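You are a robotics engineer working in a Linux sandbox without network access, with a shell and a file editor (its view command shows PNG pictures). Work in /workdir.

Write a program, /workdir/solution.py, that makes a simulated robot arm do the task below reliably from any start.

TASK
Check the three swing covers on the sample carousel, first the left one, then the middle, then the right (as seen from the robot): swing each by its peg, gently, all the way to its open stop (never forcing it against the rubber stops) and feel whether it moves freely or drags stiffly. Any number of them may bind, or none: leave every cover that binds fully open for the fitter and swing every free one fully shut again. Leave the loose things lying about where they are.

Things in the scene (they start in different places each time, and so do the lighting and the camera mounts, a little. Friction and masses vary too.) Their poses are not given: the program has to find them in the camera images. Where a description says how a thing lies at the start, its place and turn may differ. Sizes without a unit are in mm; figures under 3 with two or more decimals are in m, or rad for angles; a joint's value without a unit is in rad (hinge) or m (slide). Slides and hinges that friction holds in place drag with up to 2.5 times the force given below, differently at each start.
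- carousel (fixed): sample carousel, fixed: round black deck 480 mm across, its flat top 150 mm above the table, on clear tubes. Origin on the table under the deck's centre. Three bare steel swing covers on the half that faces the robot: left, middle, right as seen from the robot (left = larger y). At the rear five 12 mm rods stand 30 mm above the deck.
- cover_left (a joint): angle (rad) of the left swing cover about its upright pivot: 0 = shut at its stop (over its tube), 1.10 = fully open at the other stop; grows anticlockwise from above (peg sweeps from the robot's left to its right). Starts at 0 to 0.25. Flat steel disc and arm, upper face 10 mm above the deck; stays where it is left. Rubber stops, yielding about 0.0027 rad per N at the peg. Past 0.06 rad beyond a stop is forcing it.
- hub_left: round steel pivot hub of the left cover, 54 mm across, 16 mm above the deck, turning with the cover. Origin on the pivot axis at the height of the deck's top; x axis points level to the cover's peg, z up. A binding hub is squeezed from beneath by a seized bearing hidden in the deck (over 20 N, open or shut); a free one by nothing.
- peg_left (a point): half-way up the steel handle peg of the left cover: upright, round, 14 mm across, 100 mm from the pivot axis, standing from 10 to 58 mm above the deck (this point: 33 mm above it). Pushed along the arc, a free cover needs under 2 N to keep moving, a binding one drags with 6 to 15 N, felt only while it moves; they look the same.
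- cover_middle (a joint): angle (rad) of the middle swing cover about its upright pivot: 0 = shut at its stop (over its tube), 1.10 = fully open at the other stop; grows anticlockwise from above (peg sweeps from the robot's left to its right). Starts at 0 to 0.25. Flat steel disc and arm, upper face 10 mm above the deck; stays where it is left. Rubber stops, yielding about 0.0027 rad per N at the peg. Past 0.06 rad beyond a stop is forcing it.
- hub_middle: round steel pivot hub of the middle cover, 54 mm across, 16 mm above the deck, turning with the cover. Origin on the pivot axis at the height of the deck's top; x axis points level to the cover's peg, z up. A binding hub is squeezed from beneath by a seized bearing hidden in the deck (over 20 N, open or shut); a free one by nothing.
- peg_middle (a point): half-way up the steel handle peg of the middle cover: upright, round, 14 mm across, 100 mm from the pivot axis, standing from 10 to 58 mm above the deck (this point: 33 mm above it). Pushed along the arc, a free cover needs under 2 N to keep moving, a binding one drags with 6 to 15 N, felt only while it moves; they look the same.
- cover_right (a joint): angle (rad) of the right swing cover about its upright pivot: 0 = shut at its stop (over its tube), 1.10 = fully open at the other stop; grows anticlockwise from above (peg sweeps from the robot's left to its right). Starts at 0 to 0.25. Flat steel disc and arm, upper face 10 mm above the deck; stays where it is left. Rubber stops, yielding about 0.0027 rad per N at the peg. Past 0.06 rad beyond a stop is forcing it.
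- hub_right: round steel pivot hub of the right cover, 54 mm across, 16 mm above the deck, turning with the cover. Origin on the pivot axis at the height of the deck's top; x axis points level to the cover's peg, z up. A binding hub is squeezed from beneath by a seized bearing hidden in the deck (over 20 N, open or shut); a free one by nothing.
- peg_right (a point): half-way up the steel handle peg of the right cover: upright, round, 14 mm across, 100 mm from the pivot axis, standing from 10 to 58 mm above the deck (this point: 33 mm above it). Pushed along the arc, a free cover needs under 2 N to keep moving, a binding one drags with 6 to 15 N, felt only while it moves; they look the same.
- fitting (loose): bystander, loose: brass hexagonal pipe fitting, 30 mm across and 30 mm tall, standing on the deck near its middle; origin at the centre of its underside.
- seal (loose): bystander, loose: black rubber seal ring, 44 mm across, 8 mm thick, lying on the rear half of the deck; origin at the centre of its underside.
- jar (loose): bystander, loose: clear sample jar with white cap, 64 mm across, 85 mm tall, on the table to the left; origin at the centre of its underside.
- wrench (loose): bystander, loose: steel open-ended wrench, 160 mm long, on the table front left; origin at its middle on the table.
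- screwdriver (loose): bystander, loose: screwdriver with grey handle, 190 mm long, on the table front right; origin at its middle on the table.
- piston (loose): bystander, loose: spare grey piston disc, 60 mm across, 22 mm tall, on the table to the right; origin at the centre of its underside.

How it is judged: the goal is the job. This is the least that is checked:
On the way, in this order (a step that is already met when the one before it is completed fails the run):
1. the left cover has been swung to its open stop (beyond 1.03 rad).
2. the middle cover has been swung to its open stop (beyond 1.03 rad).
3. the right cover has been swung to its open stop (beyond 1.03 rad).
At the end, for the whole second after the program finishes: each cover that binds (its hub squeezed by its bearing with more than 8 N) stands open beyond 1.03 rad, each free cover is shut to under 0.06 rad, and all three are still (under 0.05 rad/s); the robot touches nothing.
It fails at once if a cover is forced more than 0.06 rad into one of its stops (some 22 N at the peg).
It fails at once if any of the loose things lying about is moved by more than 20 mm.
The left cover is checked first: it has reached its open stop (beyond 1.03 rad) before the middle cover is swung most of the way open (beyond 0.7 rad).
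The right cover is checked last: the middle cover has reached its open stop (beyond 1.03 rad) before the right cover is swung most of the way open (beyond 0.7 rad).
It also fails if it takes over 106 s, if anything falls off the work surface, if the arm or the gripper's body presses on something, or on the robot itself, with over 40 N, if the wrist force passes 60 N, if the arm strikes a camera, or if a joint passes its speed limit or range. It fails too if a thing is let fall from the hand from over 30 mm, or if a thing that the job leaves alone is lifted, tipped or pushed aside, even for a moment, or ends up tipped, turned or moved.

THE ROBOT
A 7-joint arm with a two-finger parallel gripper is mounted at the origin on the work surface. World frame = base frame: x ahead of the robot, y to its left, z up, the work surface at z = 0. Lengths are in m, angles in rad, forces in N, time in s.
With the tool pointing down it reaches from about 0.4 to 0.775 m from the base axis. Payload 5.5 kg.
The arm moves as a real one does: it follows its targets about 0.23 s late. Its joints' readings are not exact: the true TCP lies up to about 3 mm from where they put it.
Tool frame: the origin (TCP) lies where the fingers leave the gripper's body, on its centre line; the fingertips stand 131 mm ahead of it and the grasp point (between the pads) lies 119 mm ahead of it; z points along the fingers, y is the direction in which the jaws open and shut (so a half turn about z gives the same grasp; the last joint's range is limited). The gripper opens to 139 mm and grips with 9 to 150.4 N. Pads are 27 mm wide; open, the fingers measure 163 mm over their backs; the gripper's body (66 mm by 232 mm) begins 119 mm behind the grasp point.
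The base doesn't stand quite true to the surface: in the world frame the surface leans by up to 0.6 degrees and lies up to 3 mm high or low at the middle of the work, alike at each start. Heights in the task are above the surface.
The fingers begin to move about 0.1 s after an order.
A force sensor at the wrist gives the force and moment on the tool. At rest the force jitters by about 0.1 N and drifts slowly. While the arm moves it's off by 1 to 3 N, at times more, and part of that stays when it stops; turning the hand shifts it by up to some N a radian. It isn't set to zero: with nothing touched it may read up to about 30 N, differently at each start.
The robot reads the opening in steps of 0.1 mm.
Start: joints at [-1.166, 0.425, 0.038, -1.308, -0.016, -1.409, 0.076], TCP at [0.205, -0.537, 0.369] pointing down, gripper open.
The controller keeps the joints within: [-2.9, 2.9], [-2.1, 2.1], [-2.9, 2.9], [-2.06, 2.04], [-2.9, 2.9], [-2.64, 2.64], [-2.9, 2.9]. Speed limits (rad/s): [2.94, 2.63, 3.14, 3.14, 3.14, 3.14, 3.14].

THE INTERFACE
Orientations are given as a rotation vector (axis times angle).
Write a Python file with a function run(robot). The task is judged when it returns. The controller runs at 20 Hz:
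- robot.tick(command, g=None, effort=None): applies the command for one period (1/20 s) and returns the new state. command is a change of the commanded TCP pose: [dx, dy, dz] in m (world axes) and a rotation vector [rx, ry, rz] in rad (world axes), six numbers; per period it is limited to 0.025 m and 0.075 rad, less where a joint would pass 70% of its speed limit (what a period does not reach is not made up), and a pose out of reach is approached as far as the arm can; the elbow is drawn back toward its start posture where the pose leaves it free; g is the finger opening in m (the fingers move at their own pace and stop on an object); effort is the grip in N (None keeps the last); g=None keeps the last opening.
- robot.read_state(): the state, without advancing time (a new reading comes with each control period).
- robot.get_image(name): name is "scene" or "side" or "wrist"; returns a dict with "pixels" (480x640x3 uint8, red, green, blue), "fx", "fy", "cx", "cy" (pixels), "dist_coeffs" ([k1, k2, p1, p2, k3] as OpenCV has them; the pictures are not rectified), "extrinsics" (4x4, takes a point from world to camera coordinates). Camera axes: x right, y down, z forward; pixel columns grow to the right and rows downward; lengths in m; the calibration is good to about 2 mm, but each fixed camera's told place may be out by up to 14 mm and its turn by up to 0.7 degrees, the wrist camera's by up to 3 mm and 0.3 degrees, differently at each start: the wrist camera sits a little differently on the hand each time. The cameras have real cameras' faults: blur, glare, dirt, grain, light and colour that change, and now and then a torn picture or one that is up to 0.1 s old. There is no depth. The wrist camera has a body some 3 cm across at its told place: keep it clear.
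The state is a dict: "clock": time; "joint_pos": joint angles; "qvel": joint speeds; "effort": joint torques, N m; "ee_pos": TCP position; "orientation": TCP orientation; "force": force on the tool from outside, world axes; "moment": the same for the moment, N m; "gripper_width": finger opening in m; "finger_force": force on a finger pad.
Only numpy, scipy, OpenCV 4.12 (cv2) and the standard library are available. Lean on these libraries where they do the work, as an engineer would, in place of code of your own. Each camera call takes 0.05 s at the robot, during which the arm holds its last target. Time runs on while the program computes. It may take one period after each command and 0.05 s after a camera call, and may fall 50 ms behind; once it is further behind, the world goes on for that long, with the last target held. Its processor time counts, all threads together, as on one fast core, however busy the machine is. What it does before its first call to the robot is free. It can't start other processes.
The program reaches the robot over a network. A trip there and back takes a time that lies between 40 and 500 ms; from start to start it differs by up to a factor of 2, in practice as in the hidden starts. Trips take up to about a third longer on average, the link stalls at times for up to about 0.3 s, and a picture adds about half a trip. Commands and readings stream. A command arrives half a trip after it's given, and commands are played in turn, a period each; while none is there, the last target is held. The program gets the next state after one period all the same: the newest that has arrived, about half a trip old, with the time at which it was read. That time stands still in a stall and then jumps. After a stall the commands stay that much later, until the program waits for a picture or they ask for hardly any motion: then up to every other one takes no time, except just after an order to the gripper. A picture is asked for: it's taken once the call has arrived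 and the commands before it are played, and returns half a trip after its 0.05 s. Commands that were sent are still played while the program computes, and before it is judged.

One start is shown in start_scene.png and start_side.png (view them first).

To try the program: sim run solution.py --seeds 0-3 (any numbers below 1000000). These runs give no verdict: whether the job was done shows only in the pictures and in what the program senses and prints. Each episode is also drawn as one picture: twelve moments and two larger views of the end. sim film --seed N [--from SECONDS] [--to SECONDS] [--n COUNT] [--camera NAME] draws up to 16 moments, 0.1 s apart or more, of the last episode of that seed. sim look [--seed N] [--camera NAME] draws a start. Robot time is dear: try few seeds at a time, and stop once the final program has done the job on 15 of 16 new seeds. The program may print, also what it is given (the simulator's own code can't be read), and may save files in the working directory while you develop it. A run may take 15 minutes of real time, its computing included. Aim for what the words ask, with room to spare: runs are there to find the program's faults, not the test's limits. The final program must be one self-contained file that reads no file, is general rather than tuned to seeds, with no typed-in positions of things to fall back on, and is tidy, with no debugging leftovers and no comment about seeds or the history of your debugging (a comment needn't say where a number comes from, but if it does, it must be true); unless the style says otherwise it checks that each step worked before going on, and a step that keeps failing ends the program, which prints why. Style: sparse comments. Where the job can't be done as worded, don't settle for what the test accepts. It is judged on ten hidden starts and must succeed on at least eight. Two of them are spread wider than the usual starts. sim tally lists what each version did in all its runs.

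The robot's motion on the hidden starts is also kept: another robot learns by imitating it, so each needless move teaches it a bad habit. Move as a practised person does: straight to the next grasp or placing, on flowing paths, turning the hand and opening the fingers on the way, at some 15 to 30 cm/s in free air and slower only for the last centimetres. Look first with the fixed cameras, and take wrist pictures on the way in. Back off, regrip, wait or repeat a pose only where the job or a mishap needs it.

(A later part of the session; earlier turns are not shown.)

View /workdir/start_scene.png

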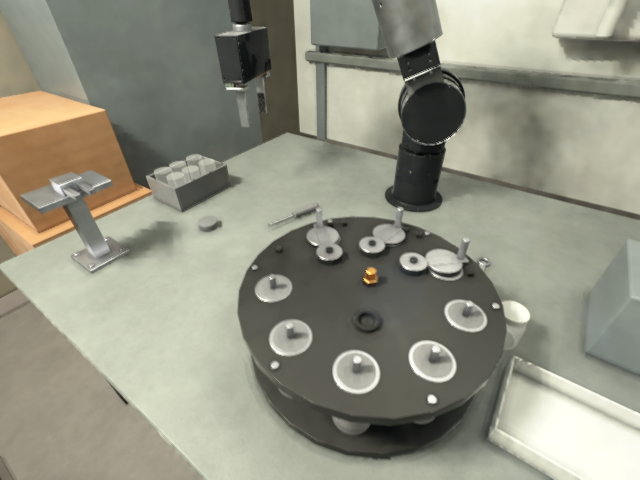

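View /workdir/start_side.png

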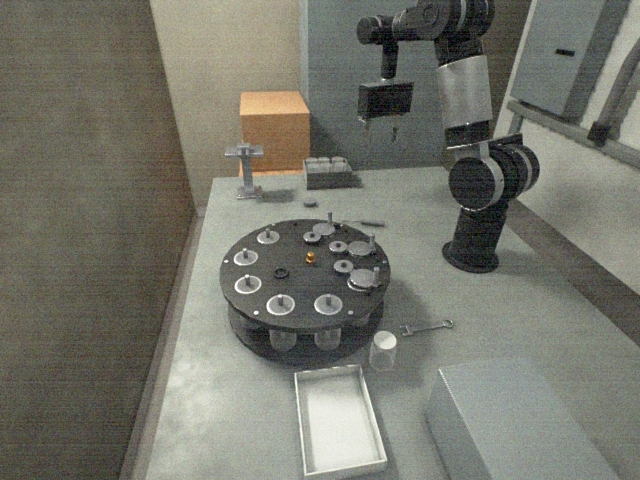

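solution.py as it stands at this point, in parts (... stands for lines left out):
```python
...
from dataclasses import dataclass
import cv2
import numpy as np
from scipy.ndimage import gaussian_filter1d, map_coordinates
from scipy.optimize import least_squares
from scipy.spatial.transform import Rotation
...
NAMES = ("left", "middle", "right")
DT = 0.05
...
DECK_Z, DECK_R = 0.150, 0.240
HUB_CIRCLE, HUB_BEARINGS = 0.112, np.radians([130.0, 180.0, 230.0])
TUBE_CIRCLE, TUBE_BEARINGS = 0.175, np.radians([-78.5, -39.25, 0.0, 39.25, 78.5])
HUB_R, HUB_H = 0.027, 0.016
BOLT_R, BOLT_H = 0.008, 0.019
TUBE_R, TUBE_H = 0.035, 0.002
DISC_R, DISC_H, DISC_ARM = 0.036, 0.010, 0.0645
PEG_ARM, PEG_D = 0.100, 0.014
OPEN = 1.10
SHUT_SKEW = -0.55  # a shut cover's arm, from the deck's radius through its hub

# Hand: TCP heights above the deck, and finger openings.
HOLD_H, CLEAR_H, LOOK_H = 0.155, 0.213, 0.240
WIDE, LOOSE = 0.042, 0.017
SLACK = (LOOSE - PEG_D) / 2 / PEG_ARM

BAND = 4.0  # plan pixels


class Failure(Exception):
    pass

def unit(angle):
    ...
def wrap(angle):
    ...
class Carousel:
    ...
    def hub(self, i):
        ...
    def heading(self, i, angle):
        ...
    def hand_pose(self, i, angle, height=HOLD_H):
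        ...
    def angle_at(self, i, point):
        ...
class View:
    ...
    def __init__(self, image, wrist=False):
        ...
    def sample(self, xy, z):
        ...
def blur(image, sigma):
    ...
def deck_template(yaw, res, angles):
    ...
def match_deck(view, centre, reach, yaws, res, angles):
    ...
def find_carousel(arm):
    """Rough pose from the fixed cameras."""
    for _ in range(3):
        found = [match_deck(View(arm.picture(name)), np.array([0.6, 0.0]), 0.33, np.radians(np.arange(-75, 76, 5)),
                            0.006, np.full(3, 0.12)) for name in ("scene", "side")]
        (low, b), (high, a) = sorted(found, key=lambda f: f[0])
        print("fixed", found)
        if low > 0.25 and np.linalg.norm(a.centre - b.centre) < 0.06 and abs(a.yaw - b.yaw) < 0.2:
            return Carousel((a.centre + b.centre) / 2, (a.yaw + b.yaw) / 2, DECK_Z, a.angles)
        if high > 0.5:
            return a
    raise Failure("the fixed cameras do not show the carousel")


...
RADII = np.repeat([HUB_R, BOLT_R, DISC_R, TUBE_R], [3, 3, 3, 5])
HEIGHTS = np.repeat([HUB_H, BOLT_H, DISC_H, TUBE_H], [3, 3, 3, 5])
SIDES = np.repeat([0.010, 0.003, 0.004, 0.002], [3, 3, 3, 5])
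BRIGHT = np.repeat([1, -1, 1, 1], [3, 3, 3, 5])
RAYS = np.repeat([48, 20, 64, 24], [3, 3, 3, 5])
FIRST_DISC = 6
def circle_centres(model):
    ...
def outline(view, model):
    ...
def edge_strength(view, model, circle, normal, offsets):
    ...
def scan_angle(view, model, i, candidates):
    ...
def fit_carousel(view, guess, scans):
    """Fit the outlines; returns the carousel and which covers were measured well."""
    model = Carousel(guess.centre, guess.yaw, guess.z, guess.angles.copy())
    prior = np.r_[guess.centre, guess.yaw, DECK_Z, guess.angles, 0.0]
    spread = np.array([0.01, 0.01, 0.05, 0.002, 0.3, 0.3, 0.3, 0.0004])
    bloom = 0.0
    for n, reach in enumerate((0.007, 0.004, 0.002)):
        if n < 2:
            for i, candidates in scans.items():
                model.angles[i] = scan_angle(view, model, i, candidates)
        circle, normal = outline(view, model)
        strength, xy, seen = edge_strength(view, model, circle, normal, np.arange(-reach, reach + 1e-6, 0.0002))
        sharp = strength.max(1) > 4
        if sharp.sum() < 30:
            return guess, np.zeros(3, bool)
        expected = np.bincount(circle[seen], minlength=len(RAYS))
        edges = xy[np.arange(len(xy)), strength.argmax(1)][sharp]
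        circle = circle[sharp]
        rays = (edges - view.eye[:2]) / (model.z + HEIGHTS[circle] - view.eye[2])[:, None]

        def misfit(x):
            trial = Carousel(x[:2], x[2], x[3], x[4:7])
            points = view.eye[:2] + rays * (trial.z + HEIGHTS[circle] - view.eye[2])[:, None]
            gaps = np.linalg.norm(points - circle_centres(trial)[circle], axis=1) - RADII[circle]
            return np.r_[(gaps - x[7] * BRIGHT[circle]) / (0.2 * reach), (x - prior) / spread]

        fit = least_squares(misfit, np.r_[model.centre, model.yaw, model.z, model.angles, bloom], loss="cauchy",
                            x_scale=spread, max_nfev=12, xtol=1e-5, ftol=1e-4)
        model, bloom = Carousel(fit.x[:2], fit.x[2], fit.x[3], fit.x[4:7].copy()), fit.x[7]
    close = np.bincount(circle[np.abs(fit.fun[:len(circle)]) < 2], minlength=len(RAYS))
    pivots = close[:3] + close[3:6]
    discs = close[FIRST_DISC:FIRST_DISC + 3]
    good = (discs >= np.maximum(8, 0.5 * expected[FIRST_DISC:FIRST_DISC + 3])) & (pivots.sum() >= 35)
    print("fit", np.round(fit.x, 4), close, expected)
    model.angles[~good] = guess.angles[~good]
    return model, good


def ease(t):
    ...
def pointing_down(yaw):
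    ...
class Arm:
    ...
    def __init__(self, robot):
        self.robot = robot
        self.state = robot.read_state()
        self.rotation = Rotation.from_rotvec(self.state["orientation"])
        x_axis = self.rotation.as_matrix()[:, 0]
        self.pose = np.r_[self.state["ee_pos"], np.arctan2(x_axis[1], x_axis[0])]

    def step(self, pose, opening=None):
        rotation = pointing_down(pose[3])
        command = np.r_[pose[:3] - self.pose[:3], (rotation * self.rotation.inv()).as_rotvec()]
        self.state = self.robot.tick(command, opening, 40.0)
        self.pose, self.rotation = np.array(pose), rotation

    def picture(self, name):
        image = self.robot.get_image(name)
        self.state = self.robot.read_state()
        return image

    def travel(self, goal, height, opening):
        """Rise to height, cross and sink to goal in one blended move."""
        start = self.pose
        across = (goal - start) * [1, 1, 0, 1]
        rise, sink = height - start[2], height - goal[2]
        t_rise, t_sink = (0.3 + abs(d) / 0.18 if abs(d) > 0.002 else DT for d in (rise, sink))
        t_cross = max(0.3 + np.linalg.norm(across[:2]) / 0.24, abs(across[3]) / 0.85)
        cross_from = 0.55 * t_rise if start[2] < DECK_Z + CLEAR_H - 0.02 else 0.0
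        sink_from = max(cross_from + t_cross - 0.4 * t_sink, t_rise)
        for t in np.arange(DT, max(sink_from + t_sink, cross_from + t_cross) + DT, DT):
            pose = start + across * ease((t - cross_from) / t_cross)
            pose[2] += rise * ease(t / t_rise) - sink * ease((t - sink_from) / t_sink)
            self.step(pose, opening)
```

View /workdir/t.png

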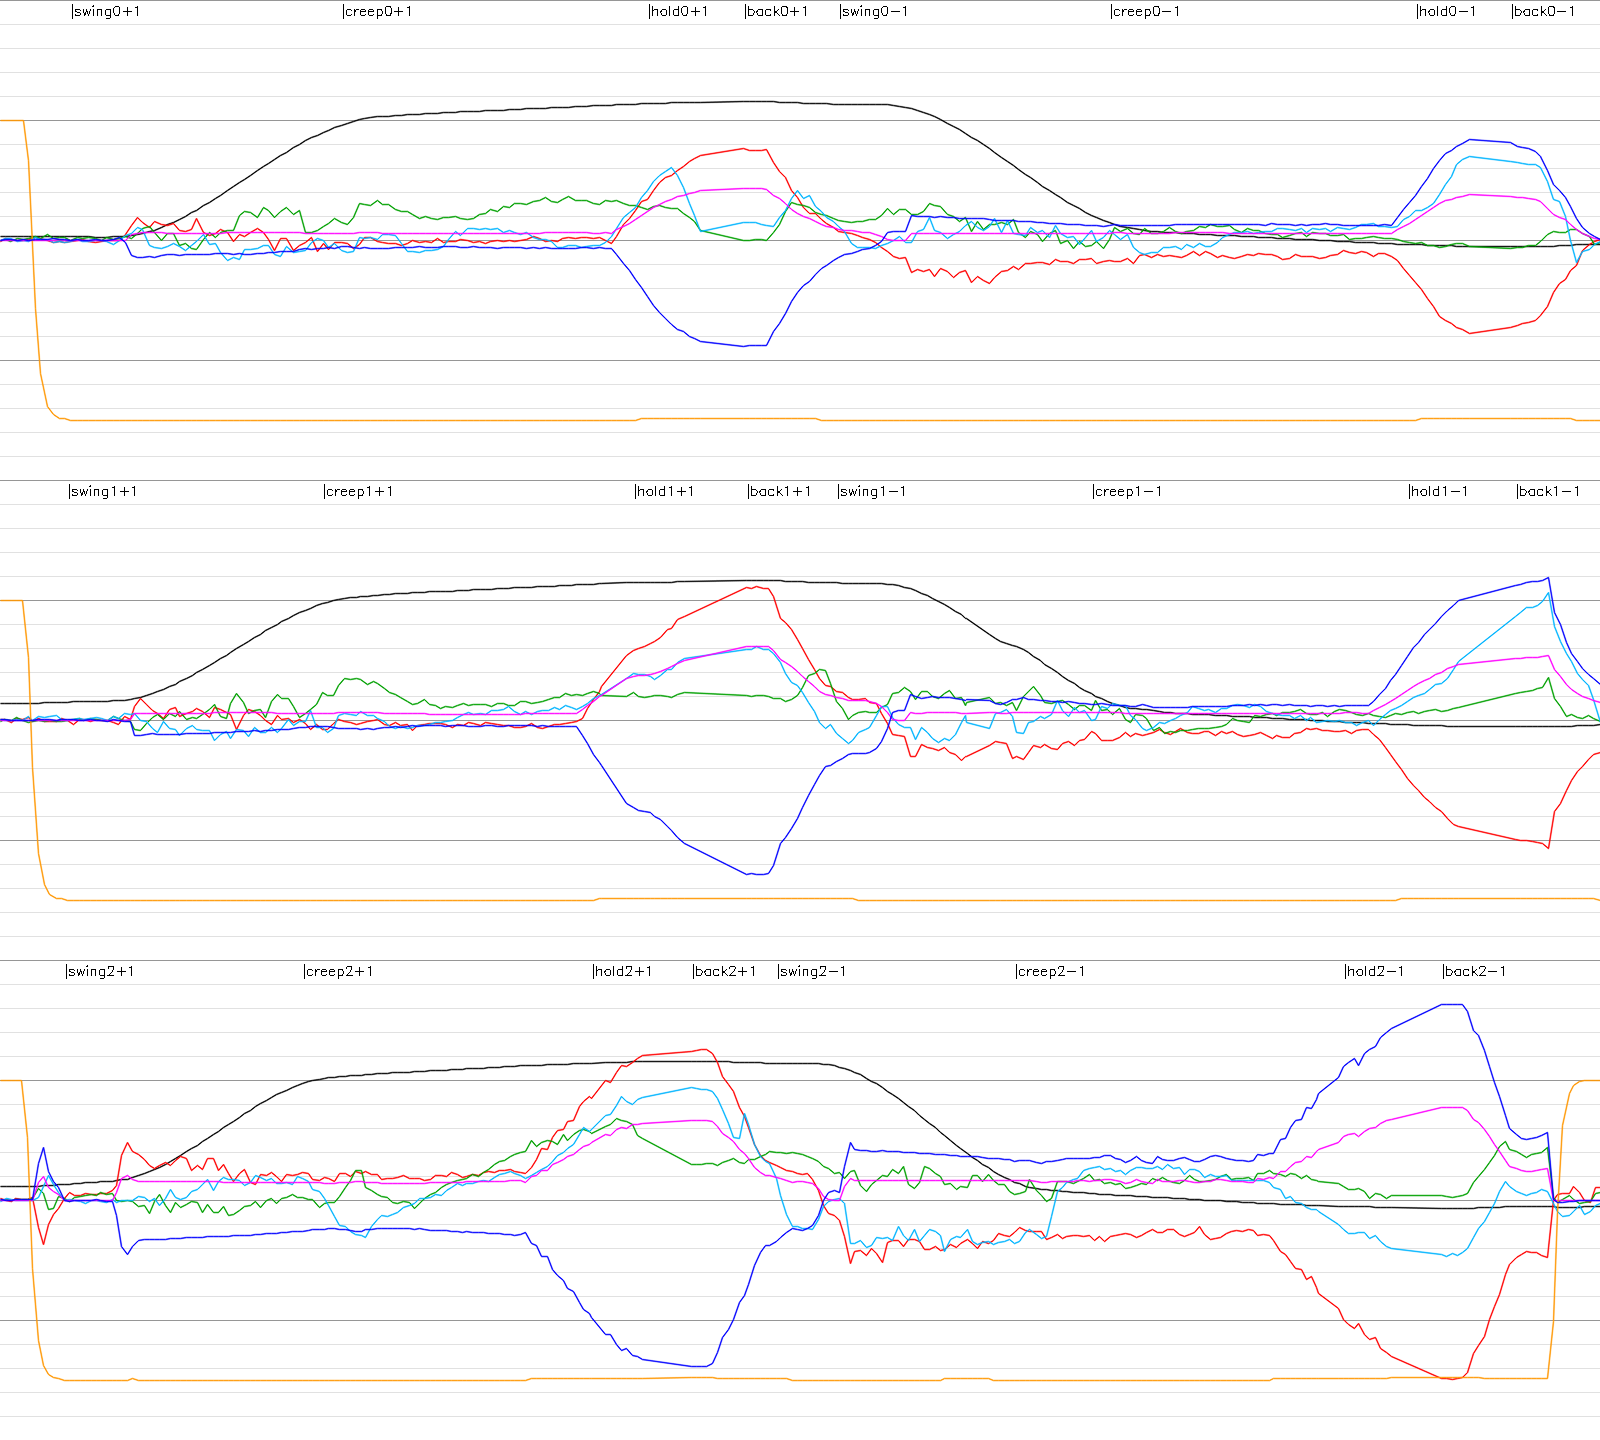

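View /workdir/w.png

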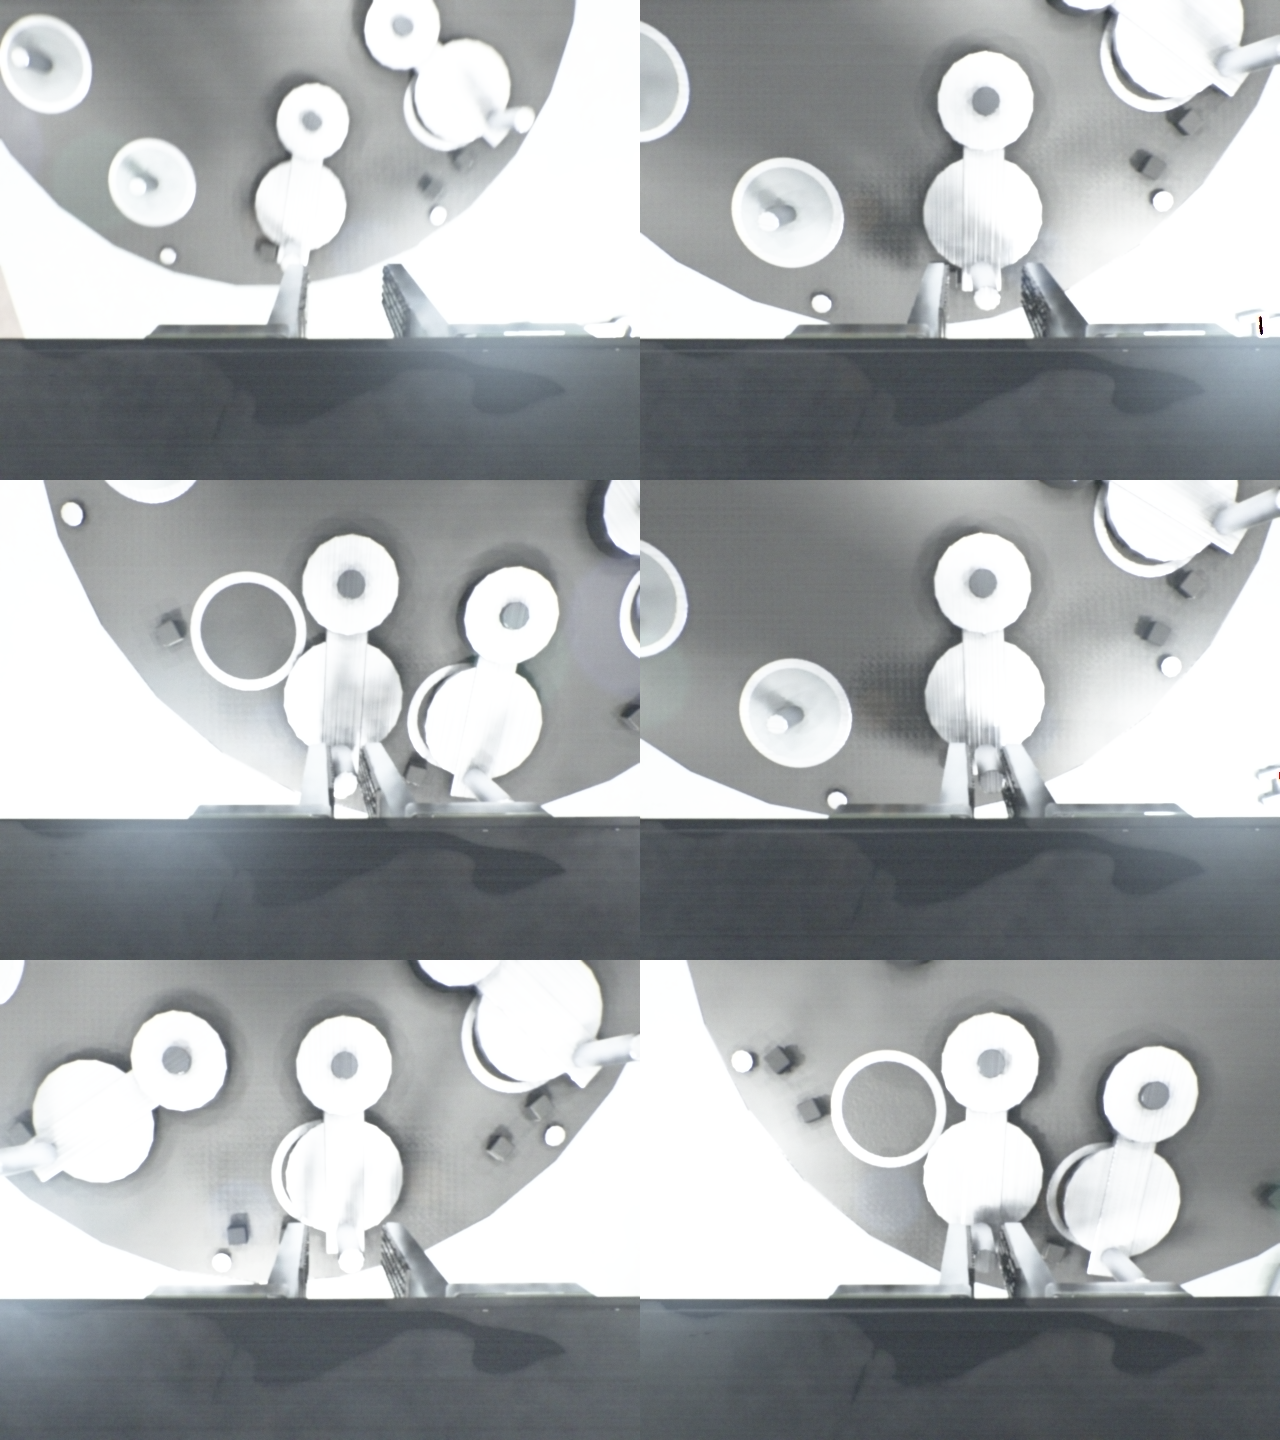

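```bash
cd /workdir; python3 - <<'E'
s=open('solution.py').read()
s=s.replace('''WIDE, LOOSE = 0.042, 0.017
SLACK = (LOOSE - PEG_D) / 2 / PEG_ARM
''','''WIDE, LOOSE = 0.048, 0.018
SLACK = (LOOSE - PEG_D) / 2 / PEG_ARM
EFFORT = 60.0

# Swinging, in rad of the cover and N at the peg.
SWING_SPEED, SWING_ACCEL, CREEP_SPEED = 0.9, 2.0, 0.045
CREEP_ZONE = 0.035
BINDING_DRAG = 5.4  # free covers drag up to 2.5 x 2 N, binding ones from 6 N
MAX_PUSH = 45.0
''')
s=s.replace('''        print("fixed", found)\n''','')
s=s.replace("low > 0.25","low > 0.2").replace("high > 0.5","high > 0.35")
s=s.replace('''    print("fit", np.round(fit.x, 4), close, expected)\n''','')
s=s.replace("opening, 40.0)","opening, EFFORT)")
a=s.index("    def travel")
s=s[:a]+'''    def push(self):
        """Force on the one pad that touches the peg; the reading is the mean of both pads."""
        return 2 * self.state["finger_force"]

    def glide(self, goal, duration, opening):
        start, start_opening = self.pose, self.opening
        for t in np.linspace(0, 1, round(duration / DT) + 1)[1:]:
            self.step(start + (goal - start) * ease(t), start_opening + (opening - start_opening) * ease(t))

    def travel(self, goal, height):
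        """Rise to height, cross and sink to goal in one blended move, setting the fingers wide."""
        start, start_opening = self.pose, self.opening
        across = (goal - start) * [1, 1, 0, 1]
        rise, sink = height - start[2], height - goal[2]
        t_rise, t_sink = 0.3 + rise / 0.2, 0.35 + sink / 0.16
        t_cross = max(0.3 + np.linalg.norm(across[:2]) / 0.22, abs(across[3]) / 0.85)
        cross_from = 0.65 * t_rise if start[2] < DECK_Z + CLEAR_H - 0.02 else 0.0
        sink_from = max(cross_from + t_cross - 0.45 * t_sink, 0.0)
        for t in np.arange(DT, sink_from + (t_sink if sink > 0 else 0.45 * t_sink) + DT, DT):
            pose = start + across * ease((t - cross_from) / t_cross)
            pose[2] += rise * ease(t / t_rise) - sink * ease((t - sink_from) / t_sink)
            self.step(pose, start_opening + (WIDE - start_opening) * ease(t / 0.3))


START_ANGLES = np.arange(-0.03, 0.30, 0.01)


def look(arm, model, i, candidates, search=False, tries=3):
    """Refit the carousel from the wrist; None if cover i cannot be made out."""
    for _ in range(tries):
        view = View(arm.picture("wrist"), wrist=True)
        guess = model
        if search:
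            yaws = model.yaw + np.radians(np.arange(-10, 11, 2))
            guess = match_deck(view, model.centre, 0.048, yaws, 0.004, model.angles)[1]
        fitted, good = fit_carousel(view, guess, {i: candidates} | {j: START_ANGLES for j in range(i + 1, 3)})
        if good[i]:
            return fitted
    return None


def approach(arm):
    """Fly to above the left peg, and fix the carousel's pose from there."""
    rough = find_carousel(arm)
    for height in (LOOK_H, LOOK_H + 0.06):
        above = rough.hand_pose(0, rough.angles[0], height)
        arm.travel(above, above[2])
        model = look(arm, rough, 0, START_ANGLES, search=True)
        if model is not None:
            return model
    raise Failure("the wrist camera does not show the left cover")


def take_peg(arm, model, i):
    goal = model.hand_pose(i, model.angles[i])
    arm.travel(goal, max(arm.pose[2], model.z + CLEAR_H))
    model = look(arm, model, i, START_ANGLES) or look(arm, model, i, START_ANGLES, search=True)
    if model is None:
        raise Failure(f"the wrist camera does not show the {NAMES[i]} cover")
    if np.linalg.norm(arm.state["ee_pos"][:2] - goal[:2]) > 0.008:
        raise Failure(f"the hand did not reach the {NAMES[i]} peg")
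    arm.glide(model.hand_pose(i, model.angles[i]), 0.4, LOOSE)
    return model


def swing(arm, model, i, way, drag=None):
    """Push cover i towards a stop (way = +1 open, -1 shut), and ease off on meeting it.

    Returns the drag felt on the way and whether the stop was felt.
    """
    def progress(point):
        return way * model.angle_at(i, point)

    contact = (OPEN if way > 0 else 0.0) + SLACK
    target = start = progress(arm.pose)
    offset = arm.pose - model.hand_pose(i, way * start)
    speed, pushes, felt, clock = 0.0, [], False, None
    for n in range(round(12 / DT)):
        hand, push = progress(arm.state["ee_pos"]), arm.push()
        if push > MAX_PUSH:
            arm.glide(model.hand_pose(i, way * (hand - 0.04)), 0.2, LOOSE)
            raise Failure(f"the {NAMES[i]} cover is jammed")
        if start + 0.12 < hand < contact - 0.08 and arm.state["clock"] != clock:
            pushes.append(push)
        clock = arm.state["clock"]
        level = np.median(pushes[-10:]) if pushes else drag or 0.0
        felt = hand > contact - 0.08 and push > 1.15 * level + 1.6
        if felt or hand > contact + 0.055:
            break
        speed = min(speed + SWING_ACCEL * DT, SWING_SPEED, CREEP_SPEED + 4 * max(contact - CREEP_ZONE - target, 0))
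        # Near the stop the target never leads the last reading by much, however late that is.
        limit = max(contact - CREEP_ZONE, hand + 0.028 + 0.002 * level)
        target = max(target, min(target + speed * DT, limit))
        arm.step(model.hand_pose(i, way * target) + offset * (1 - ease(n * DT / 0.5)), LOOSE)
    print("swing", i, way, "t %.1f n %d hand-contact %.3f lead %.3f level %.1f push %.1f" % (clock, n, hand - contact, target - hand, level, push), np.round(np.percentile(pushes, [0, 25, 50, 75, 100]), 1) if pushes else None)
    rest = hand - SLACK - 0.0027 * max(push - level, 0)
    arm.glide(model.hand_pose(i, way * rest), 0.2, LOOSE)
    return (np.median(pushes) if drag is None and pushes else drag), felt


def swing_to_stop(arm, model, i, way, drag=None):
    for _ in range(3):
        drag, felt = swing(arm, model, i, way, drag)
        if felt:
            return drag
        model = look(arm, model, i, model.angle_at(i, arm.pose) + np.arange(-0.1, 0.1, 0.01)) or model
    raise Failure(f"the {NAMES[i]} cover's {'open' if way > 0 else 'shut'} stop was not felt")


def check_cover(arm, model, i):
    model = take_peg(arm, model, i)
    drag = swing_to_stop(arm, model, i, +1)
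    binds = drag > BINDING_DRAG
    way, goal = (+1, OPEN) if binds else (-1, 0.0)
    if not binds:
        swing_to_stop(arm, model, i, way, drag)
    for retries_left in (2, 1, 0):
        model.angles[i] = goal
        model = look(arm, model, i, goal + np.arange(-0.15, 0.15, 0.01), tries=1) or model
        if way * (goal - model.angles[i]) < 0.035:
            print(f"{NAMES[i]} cover: drag {drag:.1f} N, {'binds, left open' if binds else 'free, shut again'}"
                  f" ({model.angles[i]:.2f} rad)")
            return model
        if retries_left:
            swing_to_stop(arm, model, i, way, drag)
    raise Failure(f"the {NAMES[i]} cover does not stay at its stop")


def run(robot):
    arm = Arm(robot)
    try:
        model = approach(arm)
        for i in range(3):
            model = check_cover(arm, model, i)
    except Failure as failure:
        print(f"Stopped: {failure}.")
    if arm.pose[2] < DECK_Z + CLEAR_H - 0.02:
        arm.withdraw()
'''
s=s.replace('''    def step(self, pose, opening=None):''','''        self.opening = self.state["gripper_width"]

    def step(self, pose, opening):''').replace('''x_axis[0])]

        self.opening''','''x_axis[0])]
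        self.opening''').replace("self.pose, self.rotation = np.array(pose), rotation","self.pose, self.rotation, self.opening = np.array(pose), rotation, opening")
s=s.replace("        arm.withdraw()","        arm.travel(arm.pose + [0, 0, 0.07, 0], arm.pose[2] + 0.07)")
s=s.replace("""        for t in np.arange(DT, sink_from + (t_sink if sink > 0 else 0.45 * t_sink) + DT, DT):""","""        duration = sink_from + t_sink if sink > 0 else max(t_rise, cross_from + t_cross)
        for t in np.arange(DT, duration + DT, DT):""")
s=s.replace("sink_from + t_sink if sink > 0","sink_from + t_sink if sink > 1e-4")
open('solution.py','w').write(s)
E
cat > dev.py <<'E'
exec(open('solution.py').read())
import pickle
np.set_printoptions(suppress=True,linewidth=200,precision=4)
_run=run; _fit=fit_carousel; _md=match_deck; FITS=[]
class Rec:
    def __init__(s,r): s.r=r;s.log=[];s.ims=[]
    def read_state(s): return s.r.read_state()
    def tick(s,c,g=None,e=None):
        st=s.r.tick(c,g,e); s.log.append((np.array(c),g,st)); return st
    def get_image(s,n):
        im=s.r.get_image(n); s.ims.append((n,im,s.r.read_state())); return im
def fit_carousel(v,g,sc):
    m,good=_fit(v,g,sc); FITS.append((len(RR.ims)-1,dict(vars(g),angles=g.angles.copy()),sc,dict(vars(m),angles=m.angles.copy()),good))
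    print('  fit',m.centre,'%.3f %.4f'%(m.yaw,m.z),m.angles.round(3),good*1); return m,good
def match_deck(*a):
    s,m=_md(*a); print('  match %.2f'%s,m.centre,'%.2f'%m.yaw); return s,m
def run(robot):
    global RR
    RR=Rec(robot)
    try: _run(RR)
    finally:
        n='log/%d.pkl'%(abs(RR.ims[0][2]['force'][0])*1e4); J=np.array([l[2]['joint_pos'] for l in RR.log])
        print(n,'j4 min %.2f j7 %.2f %.2f'%(J[:,3].min(),J[:,6].min(),J[:,6].max()),'maxpush %.1f'%max(2*l[2]['finger_force'] for l in RR.log))
        pickle.dump((RR.log,RR.ims,FITS),open(n,'wb'))
E
mkdir -p log; sim run dev.py --seeds 1-4
```

```text
seed 1: ran (37.08 s, 0.05 s of it while the program computed)
  peaks (forces smoothed over 0.04 s; joint_speed as a share of its limit): {'wrist_N': 10.15, 'joint_speed': 0.53}
  printed:
      match 0.48 [0.66  0.084] -0.09
      match 0.52 [0.642 0.09 ] -0.09
      match 0.30 [0.647 0.087] -0.12
      fit [0.6515 0.0883] -0.116 0.1487 [0.123 0.208 0.12 ] [1 1 0]
      fit [0.6512 0.0873] -0.116 0.1506 [0.117 0.208 0.12 ] [1 0 0]
    swing 0 1 t 10.5 n 74 hand-contact 0.027 lead 0.019 level 3.9 push 6.2 [3.8 3.8 3.9 4.  4.2]
    swing 0 -1 t 14.0 n 66 hand-contact -0.000 lead 0.022 level 3.5 push 6.0 [3.4 3.5 3.6 3.6 3.7]
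      fit [0.6519 0.0867] -0.116 0.1506 [-0.018  0.208  0.12 ] [1 0 0]
    left cover: drag 3.9 N, free, shut again (-0.02 rad)
      fit [0.65   0.0879] -0.125 0.1475 [0.014 0.24  0.22 ] [1 1 1]
    swing 1 1 t 20.9 n 73 hand-contact 0.033 lead 0.017 level 1.3 push 3.4 [1.1 1.3 1.5 1.5 1.5]
    swing 1 -1 t 24.2 n 62 hand-contact -0.010 lead 0.022 level 1.2 push 3.3 [1.1 1.2 1.3 1.4 1.4]
      fit [0.6506 0.0879] -0.123 0.1478 [ 0.005 -0.019  0.22 ] [1 1 0]
    middle cover: drag 1.5 N, free, shut again (-0.02 rad)
      fit [0.6492 0.0877] -0.124 0.1491 [0.005 0.017 0.236] [0 1 1]
    swing 2 1 t 31.0 n 71 hand-contact 0.026 lead 0.020 level 3.8 push 6.0 [3.7 3.8 4.  4.1 4.2]
    swing 2 -1 t 34.4 n 64 hand-contact -0.004 lead 0.023 level 3.5 push 5.7 [3.3 3.6 3.6 3.7 3.7]
      fit [0.6494 0.0884] -0.122 0.1492 [ 0.005  0.011 -0.016] [0 1 1]
    right cover: drag 4.0 N, free, shut again (-0.02 rad)
    log/15377.pkl j4 min -1.79 j7 -1.44 2.08 maxpush 8.5
seed 2: ran (39.82 s, 0.05 s of it while the program computed)
  peaks (forces smoothed over 0.04 s; joint_speed as a share of its limit): {'wrist_N': 13.4, 'joint_speed': 0.53}
  printed:
      match 0.47 [ 0.636 -0.084] -0.52
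      match 0.44 [ 0.648 -0.072] -0.52
      match 0.25 [ 0.63  -0.098] -0.59
      fit [ 0.6323 -0.098 ] -0.579 0.1505 [0.116 0.174 0.12 ] [1 1 0]
      fit [ 0.6323 -0.0988] -0.580 0.1504 [0.114 0.169 0.12 ] [1 1 0]
    swing 0 1 t 10.1 n 71 hand-contact 0.019 lead 0.020 level 1.0 push 3.2 [0.9 1.  1.1 1.1 1.2]
    swing 0 -1 t 14.2 n 79 hand-contact 0.029 lead 0.019 level 1.0 push 3.2 [1.  1.  1.  1.  1.1]
      fit [ 0.6329 -0.099 ] -0.580 0.1504 [-0.025  0.169  0.12 ] [1 0 0]
    left cover: drag 1.1 N, free, shut again (-0.02 rad)
      fit [ 0.6311 -0.1002] -0.588 0.1470 [0.015 0.218 0.175] [1 1 1]
    swing 1 1 t 21.3 n 76 hand-contact 0.024 lead 0.027 level 3.2 push 5.5 [2.8 3.  3.2 3.2 3.3]
    swing 1 -1 t 25.8 n 85 hand-contact 0.025 lead 0.030 level 3.3 push 6.0 [3.2 3.4 3.5 3.6 3.7]
      fit [ 0.6317 -0.0998] -0.586 0.1479 [ 0.009 -0.024  0.175] [1 1 0]
    middle cover: drag 3.2 N, free, shut again (-0.02 rad)
      fit [ 0.6329 -0.1022] -0.590 0.1484 [0.009 0.001 0.188] [0 1 1]
    swing 2 1 t 32.7 n 69 hand-contact 0.020 lead 0.019 level 1.3 push 3.4 [1.2 1.3 1.4 1.4 1.5]
    swing 2 -1 t 37.0 n 81 hand-contact 0.024 lead 0.028 level 1.5 push 3.8 [1.4 1.5 1.5 1.6 1.6]
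      fit [ 0.6326 -0.1012] -0.587 0.1484 [ 0.009 -0.006 -0.024] [0 1 1]
    right cover: drag 1.4 N, free, shut again (-0.02 rad)
    log/4482.pkl j4 min -1.81 j7 -1.25 2.29 maxpush 9.3
seed 3: ran (35.32 s, 0.05 s of it while the program computed)
  peaks (forces smoothed over 0.04 s; joint_speed as a share of its limit): {'wrist_N': 9.56, 'joint_speed': 0.52}
  printed:
      match 0.56 [ 0.648 -0.03 ] 0.09
      match 0.52 [ 0.648 -0.042] 0.09
      match 0.30 [ 0.644 -0.036] 0.02
      fit [ 0.6472 -0.0347] 0.045 0.1517 [0.068 0.033 0.12 ] [1 1 0]
      fit [ 0.6468 -0.0358] 0.043 0.1526 [0.064 0.024 0.12 ] [1 1 0]
    swing 0 1 t 9.3 n 66 hand-contact 0.007 lead 0.018 level 0.8 push 3.1 [0.8 0.9 0.9 1.  1. ]
    swing 0 -1 t 13.1 n 72 hand-contact 0.014 lead 0.021 level 0.9 push 2.9 [0.8 0.9 1.  1.  1. ]
      fit [ 0.6472 -0.0359] 0.043 0.1529 [-0.026  0.024  0.12 ] [1 0 0]
    left cover: drag 0.9 N, free, shut again (-0.03 rad)
      fit [ 0.6479 -0.0362] 0.036 0.1490 [0.006 0.075 0.12 ] [1 1 0]
    swing 1 1 t 19.4 n 66 hand-contact 0.014 lead 0.017 level 3.4 push 6.0 [3.1 3.3 3.5 3.6 3.6]
    swing 1 -1 t 23.1 n 70 hand-contact 0.010 lead 0.023 level 3.6 push 6.2 [3.4 3.5 3.7 3.7 3.8]
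      fit [ 0.6479 -0.0364] 0.037 0.1496 [ 0.003 -0.018  0.12 ] [1 1 0]
    middle cover: drag 3.5 N, free, shut again (-0.02 rad)
      fit [ 0.6486 -0.0357] 0.036 0.1499 [0.003 0.008 0.221] [0 1 1]
    swing 2 1 t 29.1 n 58 hand-contact 0.000 lead 0.019 level 3.0 push 5.4 [2.8 3.  3.1 3.2 3.2]
    swing 2 -1 t 32.7 n 69 hand-contact 0.012 lead 0.021 level 3.2 push 5.4 [3.  3.2 3.3 3.3 3.4]
      fit [ 0.6484 -0.0356] 0.038 0.1502 [ 0.003  0.005 -0.015] [0 1 1]
    right cover: drag 3.1 N, free, shut again (-0.02 rad)
    log/48097.pkl j4 min -1.80 j7 -1.76 1.73 maxpush 7.7
seed 4: ran (35.04 s, 0.05 s of it while the program computed)
  peaks (forces smoothed over 0.04 s; joint_speed as a share of its limit): {'wrist_N': 10.92, 'joint_speed': 0.51}
  printed:
      match 0.41 [ 0.648 -0.042] 0.17
      match 0.45 [ 0.66  -0.024] 0.17
      match 0.29 [ 0.658 -0.033] 0.10
      fit [ 0.661  -0.0331] 0.117 0.1473 [0.037 0.093 0.12 ] [1 1 0]
      fit [ 0.6604 -0.0342] 0.117 0.1490 [0.029 0.093 0.12 ] [1 0 0]
    swing 0 1 t 9.4 n 63 hand-contact 0.002 lead 0.017 level 4.0 push 6.7 [3.8 4.1 4.2 4.3 4.3]
    swing 0 -1 t 13.1 n 71 hand-contact 0.018 lead 0.019 level 4.4 push 6.7 [4.2 4.5 4.7 4.7 4.8]
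      fit [ 0.6608 -0.0345] 0.118 0.1488 [-0.018  0.093  0.12 ] [1 0 0]
    left cover: drag 4.2 N, free, shut again (-0.02 rad)
      fit [ 0.662  -0.0342] 0.110 0.1451 [0.01  0.126 0.121] [1 1 1]
    swing 1 1 t 19.2 n 62 hand-contact 0.004 lead 0.017 level 3.9 push 6.1 [3.7 3.9 4.  4.2 4.3]
    swing 1 -1 t 22.9 n 70 hand-contact 0.009 lead 0.024 level 4.3 push 6.9 [4.  4.2 4.3 4.3 4.4]
      fit [ 0.6618 -0.0342] 0.113 0.1455 [ 0.003 -0.014  0.121] [1 1 0]
    middle cover: drag 4.0 N, free, shut again (-0.01 rad)
      fit [ 0.6618 -0.0328] 0.112 0.1459 [0.003 0.014 0.121] [0 1 1]
    swing 2 1 t 28.8 n 56 hand-contact -0.010 lead 0.018 level 1.4 push 3.4 [1.3 1.4 1.5 1.6 1.6]
    swing 2 -1 t 32.4 n 69 hand-contact 0.012 lead 0.020 level 1.5 push 3.6 [1.4 1.5 1.6 1.6 1.6]
      fit [ 0.6617 -0.033 ] 0.113 0.1466 [ 0.003  0.01  -0.018] [0 1 1]
    right cover: drag 1.5 N, free, shut again (-0.02 rad)
    log/121114.pkl j4 min -1.77 j7 -1.80 1.65 maxpush 8.6
seed 1 drawn, picture: /workdir/pics/film_7_1.png
seed 2 drawn, picture: /workdir/pics/film_7_2.png
seed 3 drawn, picture: /workdir/pics/film_7_3.png
seed 4 drawn, picture: /workdir/pics/film_7_4.png
4 run
```

```bash
cd /workdir; cat > an.py <<'E'
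import sys,pickle,glob
exec(open('solution.py').read())
np.set_printoptions(suppress=True,linewidth=200,precision=2)
for fn in sys.argv[1:]:
    log,ims,FITS=pickle.load(open(fn,'rb')); m=Carousel(**FITS[1][3])
    S=[l[2] for l in log]; P=np.array([s['ee_pos'] for s in S]); F=np.array([s['force'] for s in S]); Mo=np.array([s['moment'] for s in S]); ff=np.array([s['finger_force'] for s in S])
    for i in range(3):
        a=np.array([m.angle_at(i,p) for p in P]); r=np.linalg.norm(P[:,:2]-m.hub(i),axis=1); v=np.gradient(a)
        on=(abs(r-.1)<.006)&(P[:,2]<.312)&(a>.4)&(a<.9)
        ft=-(F[:,:2]*unit(m.heading(i,a)+np.pi/2)).sum(1); mt=-(Mo[:,:2]*unit(m.heading(i,a))).sum(1)
        o,c=on&(v>0),on&(v<0)
        if c.sum(): print(fn,i,'pad*2 %.2f %.2f'%(2*ff[o].mean(),2*ff[c].mean()),'wrist half-diff %.2f'%((ft[o].mean()-ft[c].mean())/2),'moment half-diff %.3f'%((mt[o].mean()-mt[c].mean())/2),'Mz %.3f'%((Mo[o,2].mean()-Mo[c,2].mean())/2), 'sd %.2f'%(2*ff[o].std()))
E
python3 an.py log/*.pkl
sed -i 's/^CREEP_ZONE = 0.035/CREEP_ZONE = 0.022/' solution.py
sim run dev.py --seeds 5-10 | grep -E "seed|cover|peaks|log|Stop|Error"
```

View /workdir/pics/film_7_1.png

```text
log/121114.pkl 0 pad*2 4.20 4.67 wrist half-diff 4.77 moment half-diff 1.191 Mz 0.012 sd 0.06
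log/121114.pkl 1 pad*2 4.11 4.28 wrist half-diff 4.55 moment half-diff 1.113 Mz 0.005 sd 0.10
log/121114.pkl 2 pad*2 1.49 1.60 wrist half-diff 2.13 moment half-diff 0.432 Mz -0.003 sd 0.04
log/15377.pkl 0 pad*2 4.00 3.60 wrist half-diff 3.98 moment half-diff 1.019 Mz -0.002 sd 0.12
log/15377.pkl 1 pad*2 1.50 1.37 wrist half-diff 1.68 moment half-diff 0.380 Mz 0.008 sd 0.05
log/15377.pkl 2 pad*2 4.07 3.65 wrist half-diff 3.57 moment half-diff 1.025 Mz 0.002 sd 0.08
log/4482.pkl 0 pad*2 1.12 1.05 wrist half-diff 1.12 moment half-diff 0.292 Mz 0.005 sd 0.04
log/4482.pkl 1 pad*2 3.19 3.56 wrist half-diff 4.03 moment half-diff 0.887 Mz 0.015 sd 0.07
log/4482.pkl 2 pad*2 1.41 1.54 wrist half-diff 1.52 moment half-diff 0.393 Mz -0.003 sd 0.03
log/48097.pkl 0 pad*2 0.94 1.02 wrist half-diff 1.30 moment half-diff 0.272 Mz 0.003 sd 0.05
log/48097.pkl 1 pad*2 3.49 3.64 wrist half-diff 3.76 moment half-diff 0.946 Mz 0.004 sd 0.12
log/48097.pkl 2 pad*2 3.17 3.26 wrist half-diff 3.50 moment half-diff 0.869 Mz -0.002 sd 0.05
seed 5: ran (32.4 s)
  peaks (forces smoothed over 0.04 s; joint_speed as a share of its limit): {'wrist_N': 10.24, 'joint_speed': 0.53}
    left cover: drag 3.3 N, free, shut again (-0.03 rad)
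    middle cover: drag 1.4 N, free, shut again (-0.02 rad)
    right cover: drag 1.4 N, free, shut again (-0.02 rad)
    log/23508.pkl j4 min -1.84 j7 -1.62 1.89 maxpush 7.6
seed 6: ran (33.96 s)
  peaks (forces smoothed over 0.04 s; joint_speed as a share of its limit): {'wrist_N': 9.16, 'joint_speed': 0.55}
    left cover: drag 0.8 N, free, shut again (-0.02 rad)
    middle cover: drag 3.6 N, free, shut again (-0.01 rad)
    right cover: drag 0.8 N, free, shut again (-0.02 rad)
    log/54988.pkl j4 min -1.87 j7 -1.60 1.97 maxpush 8.7
seed 7: ran (34.96 s, 0.05 s of it while the program computed)
  peaks (forces smoothed over 0.04 s; joint_speed as a share of its limit): {'wrist_N': 10.19, 'joint_speed': 0.52}
    left cover: drag 3.6 N, free, shut again (-0.02 rad)
    middle cover: drag 3.6 N, free, shut again (-0.02 rad)
    right cover: drag 1.0 N, free, shut again (-0.02 rad)
    log/29208.pkl j4 min -1.79 j7 -1.14 2.34 maxpush 8.1
seed 8: ran (35.98 s)
  peaks (forces smoothed over 0.04 s; joint_speed as a share of its limit): {'wrist_N': 10.13, 'joint_speed': 0.51}
    left cover: drag 3.8 N, free, shut again (-0.02 rad)
    middle cover: drag 1.4 N, free, shut again (-0.01 rad)
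    right cover: drag 1.2 N, free, shut again (-0.01 rad)
    log/1694.pkl j4 min -1.76 j7 -1.48 2.02 maxpush 8.3
seed 9: ran (35.28 s, 0.05 s of it while the program computed)
  peaks (forces smoothed over 0.04 s; joint_speed as a share of its limit): {'wrist_N': 12.78, 'joint_speed': 0.55}
    left cover: drag 3.7 N, free, shut again (-0.02 rad)
    middle cover: drag 1.1 N, free, shut again (-0.02 rad)
    right cover: drag 1.0 N, free, shut again (-0.02 rad)
    log/54710.pkl j4 min -1.87 j7 -1.53 2.03 maxpush 8.7
seed 10: ran (36.28 s)
  peaks (forces smoothed over 0.04 s; joint_speed as a share of its limit): {'wrist_N': 10.6, 'joint_speed': 0.51}
    left cover: drag 1.5 N, free, shut again (-0.02 rad)
    middle cover: drag 3.9 N, free, shut again (-0.02 rad)
    right cover: drag 3.6 N, free, shut again (-0.02 rad)
    log/35444.pkl j4 min -1.74 j7 -1.62 1.86 maxpush 9.2
seed 5 drawn, picture: /workdir/pics/film_13_5.png
seed 6 drawn, picture: /workdir/pics/film_13_6.png
seed 7 drawn, picture: /workdir/pics/film_13_7.png
seed 8 drawn, picture: /workdir/pics/film_13_8.png
seed 9 drawn, picture: /workdir/pics/film_13_9.png
seed 10 drawn, picture: /workdir/pics/film_13_10.png
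```

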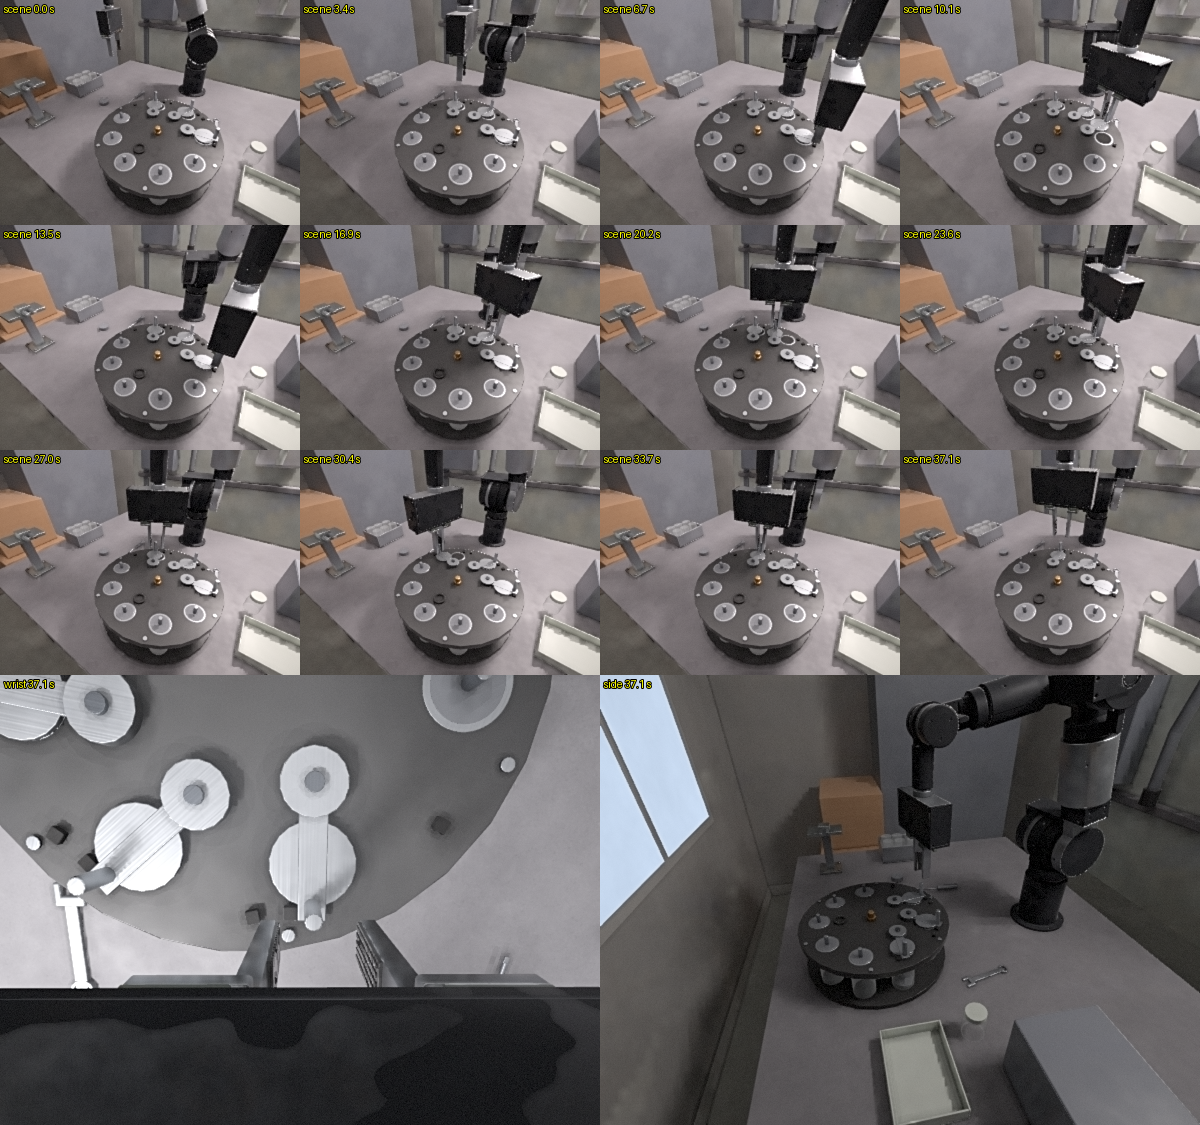

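```bash
cd /workdir; cat > bundle.py <<'E'
import pickle,glob
exec(open('solution.py').read())
from scipy.sparse import lil_matrix
np.set_printoptions(suppress=True,linewidth=200,precision=4)
D=[]
for fn in sorted(glob.glob('log/*.pkl')):
    log,ims,FITS=pickle.load(open(fn,'rb')); m=FITS[1][3]; print(fn,m['centre'],'yaw %.2f rel %.2f'%(m['yaw'],m['yaw']-np.arctan2(*m['centre'][::-1])))
    for k,g,sc,m,good in FITS:
        m=Carousel(**m); v=View(ims[k][1],True); c,n=outline(v,m)
        st,xy,seen=edge_strength(v,m,c,n,np.arange(-.002,.00201,.0001)); ok=st.max(1)>4
        ok&=~((c//3==2)&~good[c%3])
        e=xy[np.arange(len(xy)),st.argmax(1)][ok];c=c[ok]
        D.append((v.eye,(e-v.eye[:2])/(m.z+HEIGHTS[c]-v.eye[2])[:,None],c,np.r_[m.centre,m.yaw,m.z,m.angles,0]))
names='HC HB TC TB DA rbolt rdisc rtube hbolt htube'.split()
g0=np.array([.112,50,.175,39.25,.0645,.008,.036,.035,.019,.002])
def res(x):
    global HUB_CIRCLE,HUB_BEARINGS,TUBE_CIRCLE,TUBE_BEARINGS,DISC_ARM
    g=x[:10];HUB_CIRCLE=g[0];HUB_BEARINGS=np.radians(180+g[1]*np.arange(-1,2));TUBE_CIRCLE=g[2];TUBE_BEARINGS=np.radians(g[3]*np.arange(-2,3));DISC_ARM=g[4]
    Rr=np.repeat([.027,g[5],g[6],g[7]],[3,3,3,5]);H=np.repeat([.016,g[8],.01,g[9]],[3,3,3,5]);o=[]
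    for j,(eye,rays,c,x0) in enumerate(D):
        p=x[10+8*j:18+8*j];t=Carousel(p[:2],p[2],p[3],p[4:7]);pt=eye[:2]+rays*(t.z+H[c]-eye[2])[:,None]
        o+= [(np.linalg.norm(pt-circle_centres(t)[c],axis=1)-Rr[c]-p[7]*BRIGHT[c])/.0004,[(p[3]-.15)/.002,p[7]/.0004],(p[4:7]-x0[4:7])/.3]
    return np.concatenate(o)
x0=np.r_[g0,np.concatenate([d[3] for d in D])];N=len(res(x0));S=lil_matrix((N,len(x0)));S[:,:10]=1;r=0
for j,d in enumerate(D): n=len(d[2])+5;S[r:r+n,10+8*j:18+8*j]=1;r+=n
f=least_squares(res,x0,jac_sparsity=S,loss='cauchy',x_scale='jac',max_nfev=60)
print(dict(zip(names,f.x[:10].round(5))),np.median(abs(res(x0))),np.median(abs(f.fun)));P=f.x[10:].reshape(-1,8);print(P[:14])
E
python3 bundle.py
```

```text
log/121114.pkl [ 0.6604 -0.0342] yaw 0.12 rel 0.17
log/15377.pkl [0.6512 0.0873] yaw -0.12 rel -0.25
log/1694.pkl [0.6741 0.1189] yaw 0.01 rel -0.17
log/23508.pkl [0.6196 0.0998] yaw 0.13 rel -0.03
log/29208.pkl [0.6472 0.0141] yaw -0.47 rel -0.50
log/35444.pkl [0.6816 0.0194] yaw -0.03 rel -0.05
log/4482.pkl [ 0.6323 -0.0988] yaw -0.58 rel -0.43
log/48097.pkl [ 0.6468 -0.0358] yaw 0.04 rel 0.10
log/54710.pkl [0.6169 0.0239] yaw -0.12 rel -0.16
log/54988.pkl [ 0.6141 -0.0322] yaw -0.15 rel -0.10
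{'HC': np.float64(0.11165), 'HB': np.float64(49.84153), 'TC': np.float64(0.17594), 'TB': np.float64(39.12711), 'DA': np.float64(0.06515), 'rbolt': np.float64(0.00789), 'rdisc': np.float64(0.03599), 'rtube': np.float64(0.0351), 'hbolt': np.float64(0.01987), 'htube': np.float64(0.00219)} 0.7499999999998935 0.38445785366643614
[[ 0.6609 -0.0331  0.1157  0.1452  0.0355  0.1092  0.12   -0.0001]
 [ 0.6602 -0.0343  0.1154  0.1461  0.0312  0.0929  0.12   -0.0003]
 [ 0.6606 -0.0346  0.1165  0.146  -0.0161  0.0929  0.12   -0.0003]
 [ 0.6616 -0.0342  0.1096  0.1457  0.0043  0.1294  0.1224 -0.    ]
 [ 0.6615 -0.0343  0.1114  0.1459 -0.0023 -0.0096  0.1206 -0.0001]
 [ 0.6618 -0.0331  0.1125  0.146   0.0027  0.0125  0.1278 -0.0001]
 [ 0.6617 -0.0334  0.1139  0.1468  0.0027  0.0074 -0.0133 -0.0002]
 [ 0.6512  0.0884 -0.118   0.1466  0.122   0.2256  0.12   -0.0001]
 [ 0.6511  0.0872 -0.1175  0.1479  0.1179  0.2078  0.12   -0.0003]
 [ 0.6517  0.0867 -0.1171  0.1481 -0.0161  0.2078  0.12   -0.0004]
 [ 0.6499  0.088  -0.1244  0.1476  0.0074  0.2432  0.2301 -0.0002]
 [ 0.6504  0.0879 -0.1237  0.148  -0.0005 -0.0146  0.2199 -0.0002]
 [ 0.6491  0.0875 -0.1234  0.1485  0.0054  0.0145  0.2448 -0.0001]
 [ 0.6493  0.088  -0.1217  0.1493  0.0054  0.0077 -0.0118 -0.0002]]
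```

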